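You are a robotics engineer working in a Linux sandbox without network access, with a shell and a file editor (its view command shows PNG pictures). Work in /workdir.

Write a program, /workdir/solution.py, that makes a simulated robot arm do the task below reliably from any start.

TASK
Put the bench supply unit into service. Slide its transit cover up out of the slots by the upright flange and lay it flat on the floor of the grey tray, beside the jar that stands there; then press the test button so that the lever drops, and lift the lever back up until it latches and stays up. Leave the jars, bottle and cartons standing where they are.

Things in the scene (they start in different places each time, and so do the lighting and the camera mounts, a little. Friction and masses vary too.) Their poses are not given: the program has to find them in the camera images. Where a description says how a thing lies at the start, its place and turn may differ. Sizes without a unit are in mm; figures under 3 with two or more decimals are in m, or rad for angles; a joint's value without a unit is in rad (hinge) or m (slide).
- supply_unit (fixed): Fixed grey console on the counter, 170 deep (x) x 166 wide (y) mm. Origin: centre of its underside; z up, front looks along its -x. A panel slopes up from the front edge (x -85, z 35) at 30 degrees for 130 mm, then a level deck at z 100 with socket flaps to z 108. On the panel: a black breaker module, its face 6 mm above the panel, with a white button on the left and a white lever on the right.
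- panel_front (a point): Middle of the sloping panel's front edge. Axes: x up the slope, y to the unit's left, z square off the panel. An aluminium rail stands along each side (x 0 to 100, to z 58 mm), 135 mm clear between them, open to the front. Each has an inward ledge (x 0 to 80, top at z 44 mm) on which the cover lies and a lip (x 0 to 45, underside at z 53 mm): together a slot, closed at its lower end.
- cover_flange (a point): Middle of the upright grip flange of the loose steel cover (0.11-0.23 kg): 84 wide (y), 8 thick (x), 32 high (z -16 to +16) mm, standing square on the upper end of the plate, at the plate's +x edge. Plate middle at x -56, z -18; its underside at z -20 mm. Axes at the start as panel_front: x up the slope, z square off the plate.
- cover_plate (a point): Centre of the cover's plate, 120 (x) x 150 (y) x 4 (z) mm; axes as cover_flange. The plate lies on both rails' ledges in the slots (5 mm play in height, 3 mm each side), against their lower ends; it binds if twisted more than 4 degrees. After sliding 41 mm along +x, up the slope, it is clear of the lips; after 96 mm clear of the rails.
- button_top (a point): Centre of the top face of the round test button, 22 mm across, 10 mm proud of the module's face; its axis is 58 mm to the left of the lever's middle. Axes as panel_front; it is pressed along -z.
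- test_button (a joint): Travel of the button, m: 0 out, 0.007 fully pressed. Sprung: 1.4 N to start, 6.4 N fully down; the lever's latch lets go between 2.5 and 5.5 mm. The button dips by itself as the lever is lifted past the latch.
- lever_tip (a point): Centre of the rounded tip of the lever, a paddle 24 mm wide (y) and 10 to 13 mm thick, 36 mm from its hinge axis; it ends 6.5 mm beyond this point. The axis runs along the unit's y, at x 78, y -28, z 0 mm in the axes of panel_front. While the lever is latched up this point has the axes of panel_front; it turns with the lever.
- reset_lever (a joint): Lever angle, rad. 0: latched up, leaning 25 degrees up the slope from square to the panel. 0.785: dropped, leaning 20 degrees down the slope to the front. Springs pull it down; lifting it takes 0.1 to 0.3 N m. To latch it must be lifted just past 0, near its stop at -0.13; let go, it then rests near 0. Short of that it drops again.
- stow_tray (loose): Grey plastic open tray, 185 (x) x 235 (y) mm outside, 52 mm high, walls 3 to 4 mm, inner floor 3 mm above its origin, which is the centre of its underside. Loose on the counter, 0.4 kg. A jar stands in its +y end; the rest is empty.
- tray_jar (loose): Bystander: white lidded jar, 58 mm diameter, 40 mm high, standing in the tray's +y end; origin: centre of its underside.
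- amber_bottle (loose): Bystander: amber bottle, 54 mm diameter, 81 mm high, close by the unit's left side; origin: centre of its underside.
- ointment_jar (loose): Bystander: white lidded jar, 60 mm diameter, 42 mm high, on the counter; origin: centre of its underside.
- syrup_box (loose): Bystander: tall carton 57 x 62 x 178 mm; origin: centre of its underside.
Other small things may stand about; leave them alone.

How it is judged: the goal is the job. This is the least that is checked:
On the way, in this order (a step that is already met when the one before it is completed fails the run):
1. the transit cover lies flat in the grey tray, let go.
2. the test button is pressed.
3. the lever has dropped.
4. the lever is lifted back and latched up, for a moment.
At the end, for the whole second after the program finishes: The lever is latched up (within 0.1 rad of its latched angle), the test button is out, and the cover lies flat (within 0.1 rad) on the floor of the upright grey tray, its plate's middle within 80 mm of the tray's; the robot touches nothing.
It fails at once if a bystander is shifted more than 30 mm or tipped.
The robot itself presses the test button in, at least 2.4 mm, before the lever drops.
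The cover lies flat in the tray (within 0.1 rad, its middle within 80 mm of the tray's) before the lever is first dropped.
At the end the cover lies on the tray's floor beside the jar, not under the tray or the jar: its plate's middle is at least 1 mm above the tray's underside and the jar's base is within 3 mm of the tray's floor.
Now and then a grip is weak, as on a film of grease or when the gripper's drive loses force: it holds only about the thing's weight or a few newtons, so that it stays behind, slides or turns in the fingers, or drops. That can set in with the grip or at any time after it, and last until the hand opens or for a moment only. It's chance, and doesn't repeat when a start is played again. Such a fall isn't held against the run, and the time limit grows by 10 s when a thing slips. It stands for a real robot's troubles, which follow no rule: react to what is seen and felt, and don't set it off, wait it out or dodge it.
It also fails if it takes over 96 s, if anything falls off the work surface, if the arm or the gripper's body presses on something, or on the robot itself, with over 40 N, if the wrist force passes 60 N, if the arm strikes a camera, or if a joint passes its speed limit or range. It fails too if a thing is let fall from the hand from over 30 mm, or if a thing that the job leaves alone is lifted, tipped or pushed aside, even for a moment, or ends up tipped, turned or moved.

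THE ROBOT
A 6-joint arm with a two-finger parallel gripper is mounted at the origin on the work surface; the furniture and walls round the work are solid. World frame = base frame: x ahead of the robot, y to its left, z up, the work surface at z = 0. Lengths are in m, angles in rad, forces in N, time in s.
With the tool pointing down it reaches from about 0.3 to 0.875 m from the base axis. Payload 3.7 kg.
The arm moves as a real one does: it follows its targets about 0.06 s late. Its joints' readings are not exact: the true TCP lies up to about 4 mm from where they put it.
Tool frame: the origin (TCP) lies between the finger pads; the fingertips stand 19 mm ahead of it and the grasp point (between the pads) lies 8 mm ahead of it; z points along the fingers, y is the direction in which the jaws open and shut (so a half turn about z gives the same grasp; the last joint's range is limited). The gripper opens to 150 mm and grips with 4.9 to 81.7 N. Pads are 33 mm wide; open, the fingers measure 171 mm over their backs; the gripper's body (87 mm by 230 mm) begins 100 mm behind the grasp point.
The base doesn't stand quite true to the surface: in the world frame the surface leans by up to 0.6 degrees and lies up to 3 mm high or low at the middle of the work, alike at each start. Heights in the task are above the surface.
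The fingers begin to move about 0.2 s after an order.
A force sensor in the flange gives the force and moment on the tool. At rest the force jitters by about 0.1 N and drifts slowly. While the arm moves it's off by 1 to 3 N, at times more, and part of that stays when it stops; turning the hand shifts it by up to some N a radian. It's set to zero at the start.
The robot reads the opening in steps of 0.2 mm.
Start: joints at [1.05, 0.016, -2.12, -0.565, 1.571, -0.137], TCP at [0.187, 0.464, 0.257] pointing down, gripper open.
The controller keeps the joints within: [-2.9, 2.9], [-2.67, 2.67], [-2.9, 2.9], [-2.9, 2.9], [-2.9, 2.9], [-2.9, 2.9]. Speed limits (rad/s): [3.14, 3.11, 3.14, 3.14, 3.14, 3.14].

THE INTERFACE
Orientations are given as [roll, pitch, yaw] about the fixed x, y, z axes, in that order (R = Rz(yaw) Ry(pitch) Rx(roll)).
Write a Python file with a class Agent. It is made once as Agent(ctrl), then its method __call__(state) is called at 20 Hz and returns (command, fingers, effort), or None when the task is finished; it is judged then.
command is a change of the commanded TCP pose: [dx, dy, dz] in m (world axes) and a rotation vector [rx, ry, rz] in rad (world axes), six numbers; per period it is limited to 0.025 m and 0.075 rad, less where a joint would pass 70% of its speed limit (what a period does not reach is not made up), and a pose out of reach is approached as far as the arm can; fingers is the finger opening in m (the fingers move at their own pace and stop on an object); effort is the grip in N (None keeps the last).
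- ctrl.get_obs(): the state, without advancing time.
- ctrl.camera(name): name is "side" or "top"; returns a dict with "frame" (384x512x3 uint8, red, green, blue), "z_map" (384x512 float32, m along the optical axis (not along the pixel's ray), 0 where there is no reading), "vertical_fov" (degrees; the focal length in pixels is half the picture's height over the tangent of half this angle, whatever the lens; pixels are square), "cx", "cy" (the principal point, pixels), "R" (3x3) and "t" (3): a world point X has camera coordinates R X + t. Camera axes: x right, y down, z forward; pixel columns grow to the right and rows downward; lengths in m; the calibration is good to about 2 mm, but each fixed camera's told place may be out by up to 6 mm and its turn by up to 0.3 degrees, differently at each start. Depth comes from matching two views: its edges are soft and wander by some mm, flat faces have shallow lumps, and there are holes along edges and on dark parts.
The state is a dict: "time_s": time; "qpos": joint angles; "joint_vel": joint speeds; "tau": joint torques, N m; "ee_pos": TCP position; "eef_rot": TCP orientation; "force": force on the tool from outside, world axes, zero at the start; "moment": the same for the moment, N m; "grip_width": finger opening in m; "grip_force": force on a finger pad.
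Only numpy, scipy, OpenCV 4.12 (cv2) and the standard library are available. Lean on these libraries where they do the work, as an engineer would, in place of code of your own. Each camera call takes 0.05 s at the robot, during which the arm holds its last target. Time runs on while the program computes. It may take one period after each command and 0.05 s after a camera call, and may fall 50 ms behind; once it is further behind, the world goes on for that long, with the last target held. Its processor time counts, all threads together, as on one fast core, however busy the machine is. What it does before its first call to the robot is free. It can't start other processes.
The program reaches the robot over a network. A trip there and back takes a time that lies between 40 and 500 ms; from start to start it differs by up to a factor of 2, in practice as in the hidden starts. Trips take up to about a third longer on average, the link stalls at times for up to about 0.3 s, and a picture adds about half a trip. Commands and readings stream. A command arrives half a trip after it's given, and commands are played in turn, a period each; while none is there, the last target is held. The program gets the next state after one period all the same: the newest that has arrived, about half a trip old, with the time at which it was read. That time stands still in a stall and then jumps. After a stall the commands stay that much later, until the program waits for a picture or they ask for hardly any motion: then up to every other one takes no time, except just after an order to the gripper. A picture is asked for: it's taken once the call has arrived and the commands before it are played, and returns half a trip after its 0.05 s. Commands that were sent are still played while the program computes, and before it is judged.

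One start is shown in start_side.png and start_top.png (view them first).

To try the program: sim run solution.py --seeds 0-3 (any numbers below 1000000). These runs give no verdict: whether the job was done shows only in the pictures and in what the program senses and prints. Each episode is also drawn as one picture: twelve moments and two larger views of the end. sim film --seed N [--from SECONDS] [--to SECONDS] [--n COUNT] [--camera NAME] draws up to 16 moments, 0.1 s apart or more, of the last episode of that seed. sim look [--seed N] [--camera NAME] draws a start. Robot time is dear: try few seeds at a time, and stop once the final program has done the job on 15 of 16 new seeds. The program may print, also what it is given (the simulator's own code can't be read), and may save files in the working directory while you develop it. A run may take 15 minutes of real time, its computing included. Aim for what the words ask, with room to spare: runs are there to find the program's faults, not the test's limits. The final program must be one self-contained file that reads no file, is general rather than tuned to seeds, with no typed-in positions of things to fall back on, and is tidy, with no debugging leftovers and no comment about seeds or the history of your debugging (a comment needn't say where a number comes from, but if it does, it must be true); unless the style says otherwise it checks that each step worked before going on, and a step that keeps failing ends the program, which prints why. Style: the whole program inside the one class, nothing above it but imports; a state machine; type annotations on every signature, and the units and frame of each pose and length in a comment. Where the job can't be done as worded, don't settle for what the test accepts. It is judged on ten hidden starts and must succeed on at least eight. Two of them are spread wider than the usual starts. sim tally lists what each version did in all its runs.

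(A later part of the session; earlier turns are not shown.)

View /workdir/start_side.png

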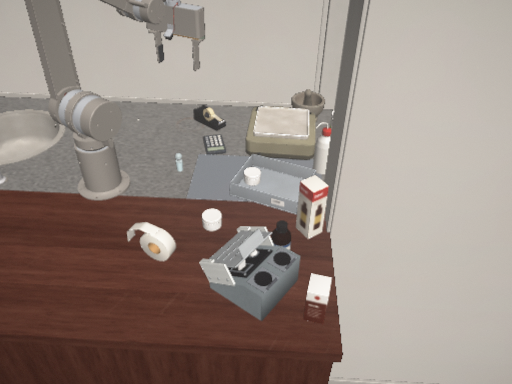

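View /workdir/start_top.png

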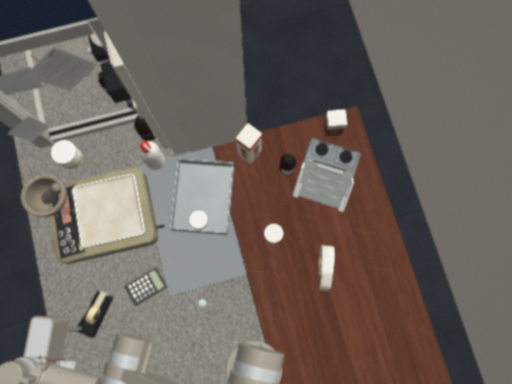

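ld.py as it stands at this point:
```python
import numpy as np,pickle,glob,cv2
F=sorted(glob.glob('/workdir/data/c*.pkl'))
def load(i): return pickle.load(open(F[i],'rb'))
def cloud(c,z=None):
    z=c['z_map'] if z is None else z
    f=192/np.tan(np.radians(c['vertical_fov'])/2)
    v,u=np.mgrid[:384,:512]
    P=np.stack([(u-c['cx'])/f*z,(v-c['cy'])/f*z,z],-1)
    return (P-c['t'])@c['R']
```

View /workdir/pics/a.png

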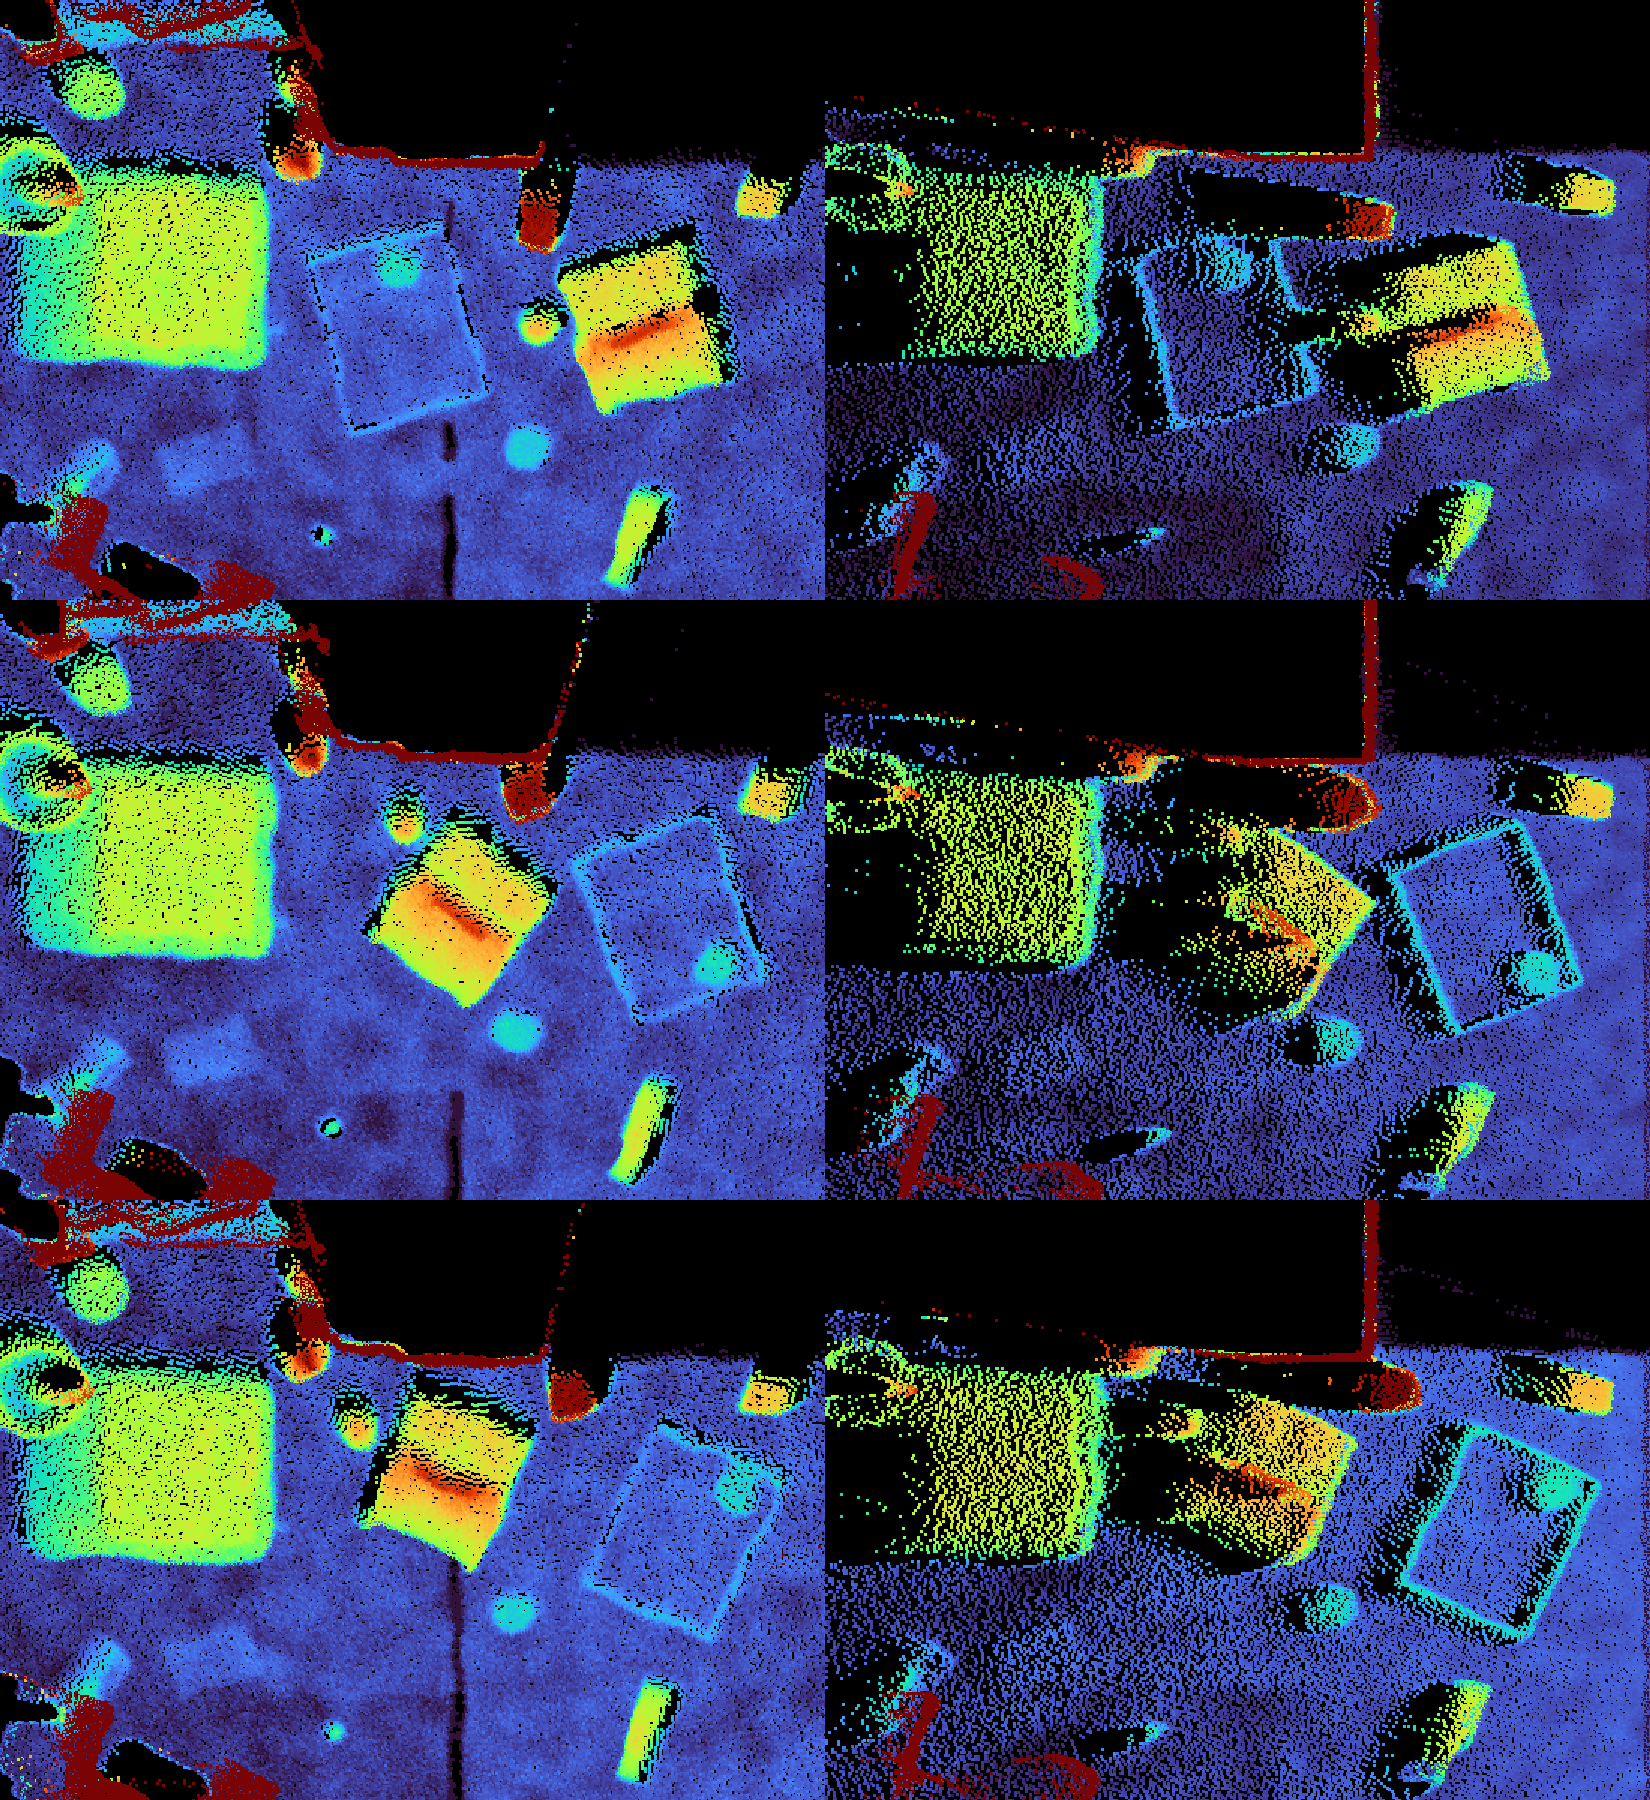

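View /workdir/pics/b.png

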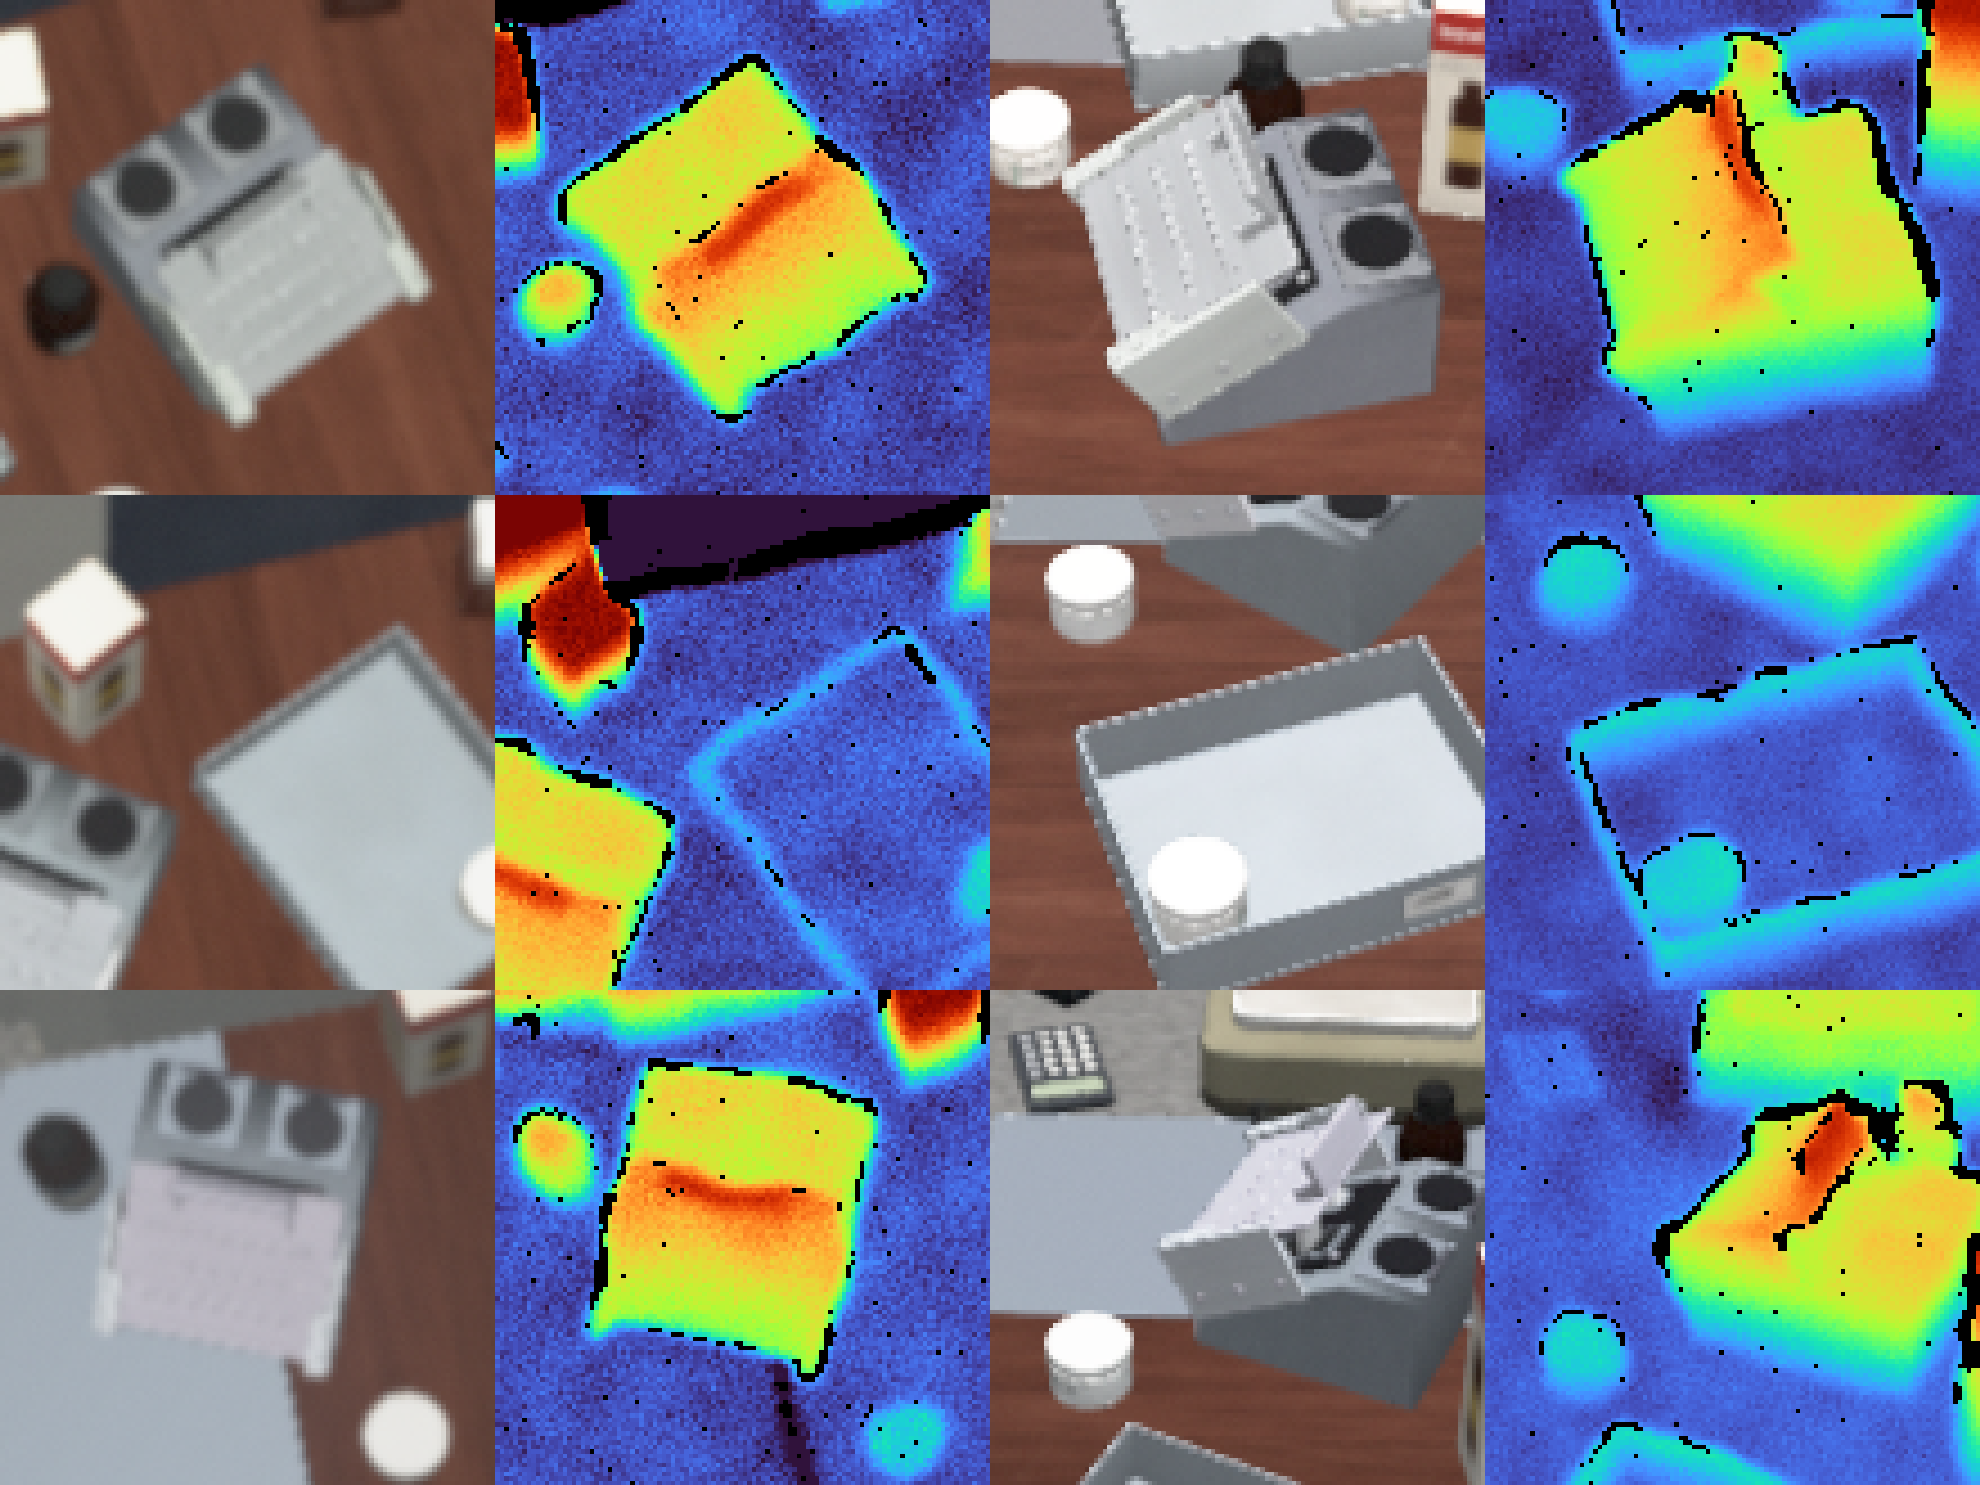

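```bash
cd /workdir; python3 - <<'E'
from ld import *
d=load(1);c=d['side0']
a=cv2.resize(c['frame'][0:100,110:230,::-1],None,fx=8,fy=8,interpolation=cv2.INTER_CUBIC)
d=load(6);c=d['side0']
b=cv2.resize(c['frame'][215:315,175:295,::-1],None,fx=8,fy=8,interpolation=cv2.INTER_CUBIC)
cv2.imwrite('pics/a.png',np.hstack([a,b]))
for i in range(8):
    d=load(i)
    for n in('top','side'):
      s=''
      for k in '01':
        c=d[n+k];P=cloud(c)[c['z_map']>0]
        P=P[(P[:,0]>.2)&(P[:,0]<.72)&(abs(P[:,1]+.1)<.45)&(abs(P[:,2])<.025)]
        A=np.c_[P[:,0]-.5,P[:,1]+.1,np.ones(len(P))];m=np.ones(len(P),bool)
        for t in(.012,.008,.006,.006,.006):
            w=np.linalg.lstsq(A[m],P[m,2],rcond=None)[0];m=abs(A@w-P[:,2])<t
        s+=' %s %.4f'%((w*1000).round(1),np.std((A@w-P[:,2])[m]))
      print(i,n,s)
d=load(0)
for n in('top','side'):
    print(np.corrcoef(*[(cloud(d[n+k])[300:330,300:400,2] if n=='top' else cloud(d[n+k])[260:300,20:120,2]).clip(-.02,.02).ravel() for k in '01'])[0,1])
E
```

View /workdir/pics/a.png

```text
0 top  [ 9.1 -0.1  6.9] 0.0032 [10.7  1.5  7.2] 0.0032
0 side  [ 5.6 -2.   1.5] 0.0027 [ 3.4 -3.   1. ] 0.0027
1 top  [12.2 -5.1 12.1] 0.0032 [12.7 -4.6 12.3] 0.0032
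1 side  [14.6 -0.5  8.9] 0.0028 [13.3  0.4  9.4] 0.0028
2 top  [12.8 -5.6  6.3] 0.0032 [11.  -5.3  5.9] 0.0032
2 side  [4.4 0.8 7.2] 0.0027 [3.8 2.  7.3] 0.0027
3 top  [11.1 -7.8 10.6] 0.0032 [11.1 -6.5 10.6] 0.0032
3 side  [ 7.3 -4.9 -2.6] 0.0026 [ 7.  -5.5 -2.7] 0.0026
4 top  [14.3 -7.3  7.7] 0.0032 [15.4 -6.9  7.5] 0.0032
4 side  [14.2 -0.1 12.2] 0.0026 [16.1 -0.1 12.1] 0.0026
5 top  [ 6.1 -2.1  1.8] 0.0032 [ 7.6 -4.1  1.7] 0.0032
5 side  [3.1 1.9 7.9] 0.0027 [6.6 2.3 8.4] 0.0027
6 top  [13.9 -4.2 11.8] 0.0032 [15.5 -3.9 11.3] 0.0032
6 side  [ 8.7  2.3 10.7] 0.0027 [ 8.6  1.  10.4] 0.0027
7 top  [17.  -5.  11.6] 0.0032 [16.9 -5.1 11.4] 0.0032
7 side  [9.  1.5 8.8] 0.0027 [ 9.  -0.5  8.4] 0.0028
0.14045424718406688
0.329501596729125
```

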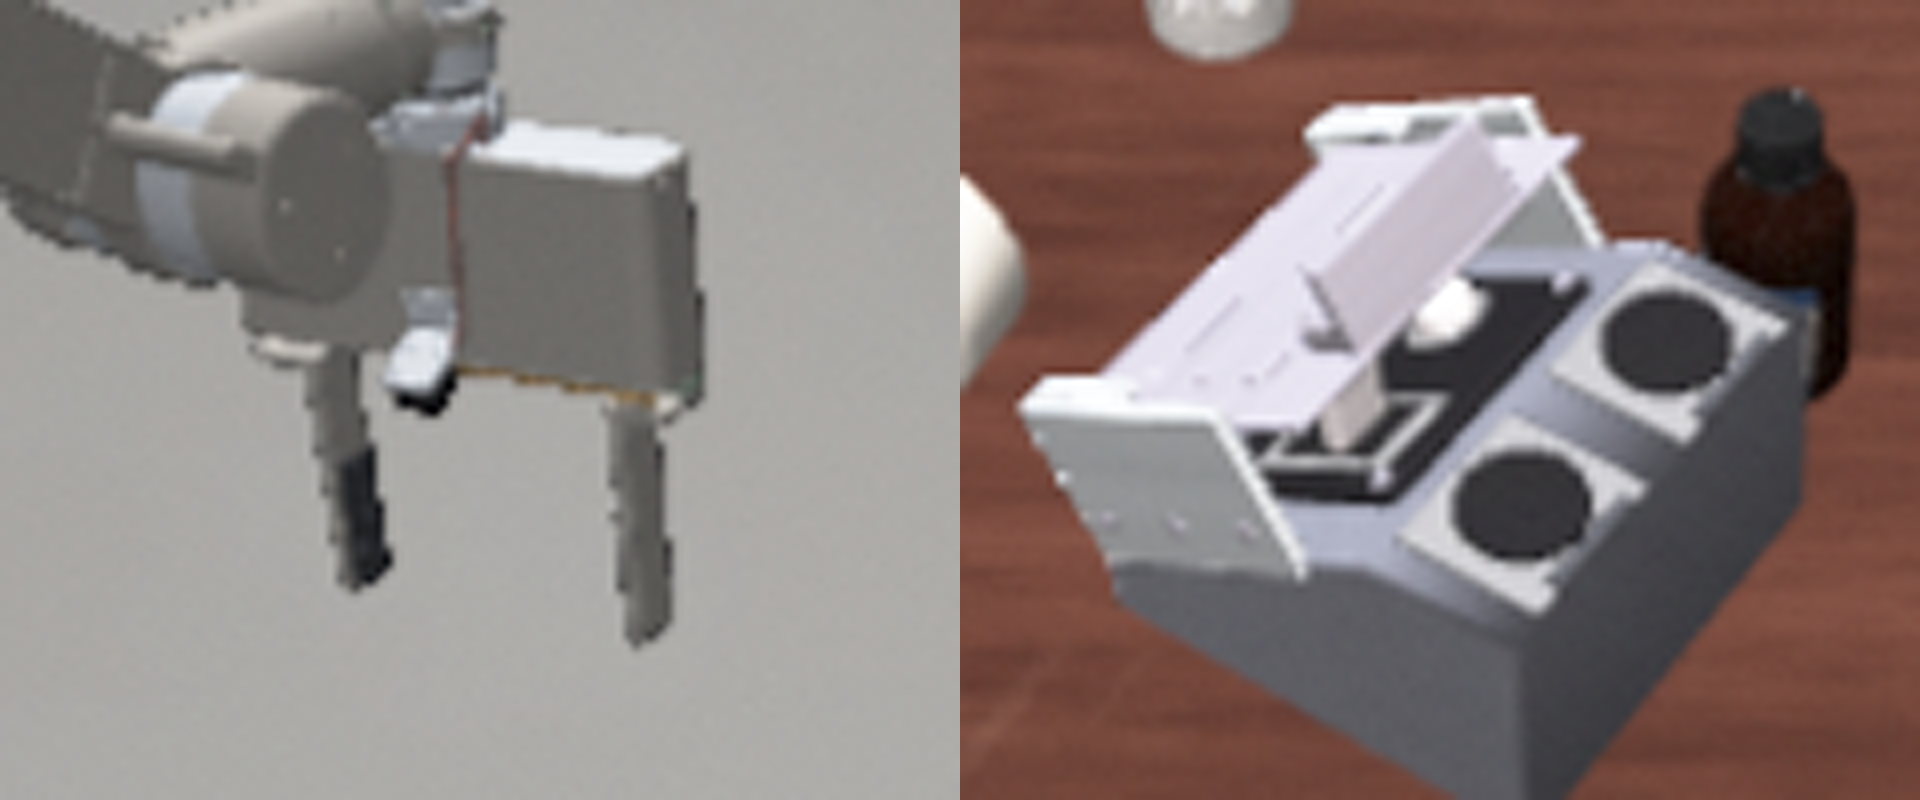

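```bash
cd /workdir; cat > per.py <<'E'
import cv2, numpy as np
from types import SimpleNamespace
from scipy import ndimage
from scipy.spatial import ConvexHull
from scipy.spatial.transform import Rotation
class P:
    CELL=.004
    AREA=((.15,-.70),(.90,.60))
    def __init__(self):
        self.rng=np.random.default_rng(0)
        self.level={}
        self.PANEL=self.pose((-.085,0,.035),(0,-np.pi/6,0))
        self.SEATED=self.PANEL@self.pose((.120,0,.064))
        box=self.box
        cover=[box((-.116,.004),(-.075,.075),(-.020,-.016)),box((-.004,.004),(-.042,.042),(-.016,.016))]
        body=[self.prism([(-.085,0),(-.085,.035),(.0276,.1),(.085,.1),(.085,0)],(-.083,.083))]
        for s in(-1,1):
            body+=[self.apply(self.PANEL,box((0,.1),(s*.078,s*.083),(0,.058))),self.apply(self.PANEL,box((0,.045),(s*.0675,s*.083),(.053,.058)))]
        self.cover=self.model(cover)
        self.bare=self.model(body)
        self.unit=self.model(body+[self.apply(self.SEATED,c) for c in cover])
        tray=[box((-.0925,.0925),(-.1175,.1175),(0,.003))]
        for s in(-1,1):
            tray+=[box((s*.089,s*.0925),(-.1175,.1175),(0,.052)),box((-.0925,.0925),(s*.114,s*.1175),(0,.052))]
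        self.tray=self.model(tray)
    @staticmethod
    def pose(p=(0,0,0),r=(0,0,0)):
        T=np.eye(4);T[:3,:3]=Rotation.from_rotvec(r).as_matrix();T[:3,3]=p;return T
    @staticmethod
    def apply(T,p): return np.asarray(p)@T[:3,:3].T+T[:3,3]
    @staticmethod
    def prism(prof,ys): return np.array([(x,y,z) for y in ys for x,z in prof])
    def box(self,xs,ys,zs): return self.prism([(xs[0],zs[0]),(xs[0],zs[1]),(xs[1],zs[1]),(xs[1],zs[0])],ys)
    def model(self,solids):
        E,D,Fc,H=[],[],[],[]
        for v in solids:
            n=len(v)//2
            hull=ConvexHull(v);H.append(np.unique(hull.equations.round(6),axis=0))
            for i in range(n):
                for a,b in((i,(i+1)%n),(n+i,n+(i+1)%n),(i,n+i)):
                    L=np.linalg.norm(v[b]-v[a]);k=int(L/.006)
                    if k<2: continue
                    E.append(v[a]+np.outer((np.arange(k)+.5)/k,v[b]-v[a]));D.append(np.tile((v[b]-v[a])/L,(k,1)))
            for tri in v[hull.simplices]:
                k=int(round(np.linalg.norm(np.cross(tri[1]-tri[0],tri[2]-tri[0]))/2/1e-4))
                Fc.append(self.rng.dirichlet((1,1,1),k)@tri)
        return SimpleNamespace(edges=np.vstack(E),dirs=np.vstack(D),faces=np.vstack(Fc),hulls=H)
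    def view(self,name,shots):
        c=shots[0]
        zs=np.array([s['z_map'] for s in shots]);n=(zs>0).sum(0)
        z=(zs.sum(0)/np.maximum(n,1)).astype(np.float32)
        img=np.mean([s['frame'] for s in shots],0).astype(np.float32)
        f=z.shape[0]/2/np.tan(np.radians(c['vertical_fov'])/2)
        v,u=np.indices(z.shape)
        pts=np.dstack([(u-c['cx'])/f*z,(v-c['cy'])/f*z,z])
        T=np.eye(4);T[:3,:3]=c['R'];T[:3,3]=c['t']
        if name not in self.level:
            p=self.apply(np.linalg.inv(T),pts[z>0])
            p=p[(np.abs(p[:,2])<.03)&(np.hypot(p[:,0],p[:,1])<.8)&(p[:,0]>.2)]
            A=np.c_[p[:,:2],np.ones(len(p))];m=np.ones(len(p),bool)
            for tol in(.012,.008,.005,.005,.005):
                w=np.linalg.lstsq(A[m],p[m,2],rcond=None)[0];m=np.abs(A@w-p[:,2])<tol
            self.level[name]=self.pose((0,0,w[2]),(w[1],-w[0],0))
        T=T@self.level[name]
        s=np.sqrt(img)
        gx,gy=(cv2.Sobel(s,cv2.CV_32F,a,1-a,scale=1/8) for a in(1,0))
        J=np.dstack([(gx*gx).mean(2),(gx*gy).mean(2),(gy*gy).mean(2)])
        return SimpleNamespace(T=T,f=f,c=np.array([c['cx'],c['cy']]),z=z,img=img,J=J,cloud=self.apply(np.linalg.inv(T),pts),eye=np.linalg.inv(T)[:3,3])
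    def project(self,v,p):
        q=self.apply(v.T,p);return (q[...,:2]/q[...,2:]*v.f+v.c).astype(np.float32),q[...,2]
    def visible(self,v,m,T,p):
        d=self.apply(np.linalg.inv(T),v.eye)-p;d/=np.linalg.norm(d,axis=1,keepdims=True)
        ok=np.ones(len(p),bool)
        for h in m.hulls:
            a=d@h[:,:3].T;b=p@h[:,:3].T+h[:,3]+2e-4
            t=-b/np.where(np.abs(a)<1e-9,1e-9,a)
            ok&=np.where(a<0,t,0).max(1).clip(0)>=np.where(a>=0,t,np.inf).min(1)
        uv,z=self.project(v,self.apply(T,p))
        zm=cv2.remap(v.z,uv[None],None,cv2.INTER_NEAREST)[0]
        return ok&((zm==0)|(zm>z-.05))
    def scorer(self,v,m,T):
        e=self.visible(v,m,T,m.edges);f=m.faces[self.visible(v,m,T,m.faces)];E=m.edges[e]
        t=self.project(v,self.apply(T,E+.001*m.dirs[e]))[0]-self.project(v,self.apply(T,E))[0]
        t/=np.linalg.norm(t,axis=1,keepdims=True)+1e-9
        w=np.c_[t[:,1]**2,-2*t[:,0]*t[:,1],t[:,0]**2]
        pts=np.vstack([E,f])
        def score(Ts):
            uv,z=self.project(v,pts@Ts[:,:3,:3].transpose(0,2,1)+Ts[:,None,:3,3])
            n=len(E)
            g=np.sqrt((cv2.remap(v.J,uv[:,:n],None,cv2.INTER_LINEAR)*w).sum(2).clip(0))
            dz=cv2.remap(v.z,uv[:,n:],None,cv2.INTER_NEAREST)-z[:,n:]
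            return (g/(g+.6)).mean(1),(1/(1+(dz/.01)**2)).mean(1)
        return score
    def refine(self,views,m,T,spread,rounds=10,wd=.5):
        sig=np.array(spread,float)
        for k in range(rounds):
            if k%3==0: sc=[self.scorer(v,m,T) for v in views]
            d=self.rng.normal(size=(160,6))*sig;d[0]=0
            Ts=np.tile(T,(len(d),1,1));Ts[:,:3,:3]=Rotation.from_rotvec(d[:,3:]).as_matrix()@T[:3,:3];Ts[:,:3,3]+=d[:,:3]
            r=np.mean([s(Ts) for s in sc],0);q=r[0]+wd*r[1]
            best=np.argsort(-q)[:12]
            T=Ts[best[0]];sig=.5*sig+.5*d[best].std(0)
        return T,r[:,best[0]]
    def grid(self,p):
        lo,hi=np.array(self.AREA);shape=np.round((hi-lo)/self.CELL).astype(int)
        ij=np.round((p[:,:2]-lo)/self.CELL).astype(int);ok=((ij>=0)&(ij<shape)).all(1)
        H=np.full(shape,-1,np.float32);np.maximum.at(H,tuple(ij[ok].T),p[ok,2]);return H
    def search(self,rate,half):
        a=np.arange(-half,half+1)*self.CELL;X,Y=np.meshgrid(a,a,indexing='ij');best=(-np.inf,)
        for yaw in np.radians(np.arange(0,360,5)):
            c,s=np.cos(yaw),np.sin(yaw)
            r=rate(c*X+s*Y,-s*X+c*Y);i=np.unravel_index(r.argmax(),r.shape)
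            if r[i]>best[0]: best=(r[i],self.pose((*(np.array(self.AREA[0])+(np.array(i)+half)*self.CELL),0),(0,0,yaw)))
        return best
    def corr(self,H,t): return cv2.matchTemplate(H,t.astype(np.float32),cv2.TM_CCORR)
    def coarse_unit(self,top):
        H=self.grid(top.cloud[top.z>0]);H=np.where(H>-1,H,cv2.dilate(H,np.ones((3,3)))).clip(0,.2)
        H2=H*H
        def rate(x,y):
            on=(np.abs(y)<.08)&(x>-.108)&(x<.082)
            t=np.where(x<0,.09+(x+.085)*.577,.103)*on
            return (2*self.corr(H,t)-self.corr(H2,on)-(t*t).sum())/on.sum()
        return self.search(rate,35)
    def coarse_tray(self,views):
        Hs=[self.grid(v.cloud[v.z>0]) for v in views];H=np.max(Hs,0)
        H=np.where(H>-1,H,cv2.dilate(H,np.ones((3,3))))
        low=((H>.014)&(H<.065)).astype(np.float32);up=(H>.014).astype(np.float32)
        def rate(x,y):
            d=np.maximum(np.abs(x)-.091,np.abs(y)-.116)
            rim=np.abs(d)<.005;floor=(d<-.02)&(y<.035);jar=np.hypot(x,y-.08)<.025
            return self.corr(low,rim/rim.sum()+.3*jar/jar.sum())-self.corr(up,floor/floor.sum())
        return self.search(rate,39)
E
cat > t1.py <<'E'
from ld import *
from per import *
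import time,sys
def draw(p,v,items,ctr,k=5,h=50):
    u=p.project(v,ctr)[0].astype(int);im=cv2.resize(cv2.getRectSubPix(v.img,(2*h+1,2*h+1),(float(u[0]),float(u[1]))).astype(np.uint8),None,fx=k,fy=k,interpolation=cv2.INTER_CUBIC)
    for m,T in items:
        e=m.edges[p.visible(v,m,T,m.edges)]
        for q in p.project(v,p.apply(T,e))[0]: cv2.circle(im,tuple(np.round((q-u+h+.5)*k-.5).astype(int)),1,(0,255,0),-1)
    return im[...,::-1]
if __name__=='__main__':
  rows=[]
  for i in range(len(F)):
    d=load(i);p=P();t=time.process_time()
    V=[p.view(n,[d[n+k] for k in '01']) for n in('top','side')]
    su,U=p.coarse_unit(V[0]);st,T=p.coarse_tray(V);t1=time.process_time()-t
    print(i,np.sqrt(-su),st,t1);r=[]
    for m,T0 in((p.unit,U),(p.tray,T)):
        s='%s %.1f'%((T0[:2,3]*1e3).round(1),np.degrees(np.arctan2(T0[1,0],T0[0,0])))
        for v in V:
            T1,q=p.refine([v],m,T0,(.005,.005,0,0,0,.04))
            s+=' | %s %.1f %s'%((T1[:2,3]*1e3).round(1),np.degrees(np.arctan2(T1[1,0],T1[0,0])),q.round(2))
            r.append(draw(p,v,[(m,T1)],T1[:3,3]+[0,0,.05]))
        print('  ',s)
    rows.append(np.hstack(r))
  cv2.imwrite('pics/a.png',np.vstack(rows[:4]));cv2.imwrite('pics/b.png',np.vstack(rows[4:8]))
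E
OMP_NUM_THREADS=1 python3 t1.py
```

View /workdir/pics/a.png

```text
0 0.012353913309199308 1.1288757 0.5822070020000001
   [ 530. -300.] 15.0 | [ 521.2 -297. ] 16.9 [0.48 0.61] | [ 527.9 -304.4] 17.0 [0.54 0.74]
   [514.  16.] -75.0 | [509.4  16.8] -74.6 [0.5  0.57] | [516.2  13.8] -74.7 [0.61 0.59]
1 0.011297177215452217 1.1534264 0.43069578899999983
   [546. -48.] -50.0 | [540.3 -46.3] -49.3 [0.45 0.59] | [537.2 -37.7] -49.2 [0.52 0.64]
   [ 510. -412.] -10.0 | [ 511.5 -416.4] -11.5 [0.59 0.63] | [ 507.8 -413. ] -9.9 [0.65 0.71]
2 0.010275931943988402 1.029142 0.396335058
   [542. -72.] -35.0 | [536.9 -70.6] -36.8 [0.49 0.6 ] | [528.7 -64.2] -35.3 [0.5  0.63]
   [ 522. -336.] 115.0 | [ 521.7 -340.2] 111.9 [0.58 0.61] | [ 515.  -336.1] 110.9 [0.64 0.73]
3 0.012857084235763245 1.1082263 0.4363302109999996
   [ 522. -280.] -10.0 | [ 514.1 -277.5] -10.3 [0.51 0.56] | [ 517.  -265.5] -8.8 [0.53 0.64]
   [482.  24.] 60.0 | [473.4  18.8] 64.3 [0.5  0.61] | [480.4  31.1] 63.9 [0.63 0.64]
4 0.01075550698636404 0.9876479 0.457979806
   [594. -52.] -25.0 | [585.9 -50.8] -23.0 [0.44 0.59] | [590.9 -45.7] -23.0 [0.53 0.64]
   [ 510. -352.] -115.0 | [ 509.7 -357.5] -114.8 [0.56 0.59] | [ 509.9 -352.1] -115.4 [0.63 0.77]
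5 0.013248898013243455 1.1896793 0.3914876739999995
   [ 506. -420.] -10.0 | [ 498.6 -416.1] -7.9 [0.49 0.62] | [ 501.2 -422.4] -7.0 [0.52 0.68]
   [466.  28.] -10.0 | [464.6  31. ] -9.8 [0.59 0.56] | [467.2  23.5] -9.5 [0.63 0.64]
6 0.016960479636957654 1.0379765 0.435796808000001
   [ 474. -400.] -35.0 | [ 469.2 -392. ] -32.4 [0.54 0.56] | [ 467.4 -391. ] -30.7 [0.55 0.71]
   [526.  48.] 5.0 | [522.2  44.2] 3.6 [0.6  0.61] | [519.4  47.3] 3.9 [0.63 0.62]
7 0.013748247732601708 1.1733805 0.3717613350000004
   [ 526. -448.] -15.0 | [ 515.7 -445.7] -17.2 [0.49 0.63] | [ 511.9 -440.7] -16.0 [0.53 0.7 ]
   [574.  56.] 10.0 | [570.7  50.3] 10.8 [0.57 0.64] | [567.1  57. ] 11.0 [0.64 0.61]
```

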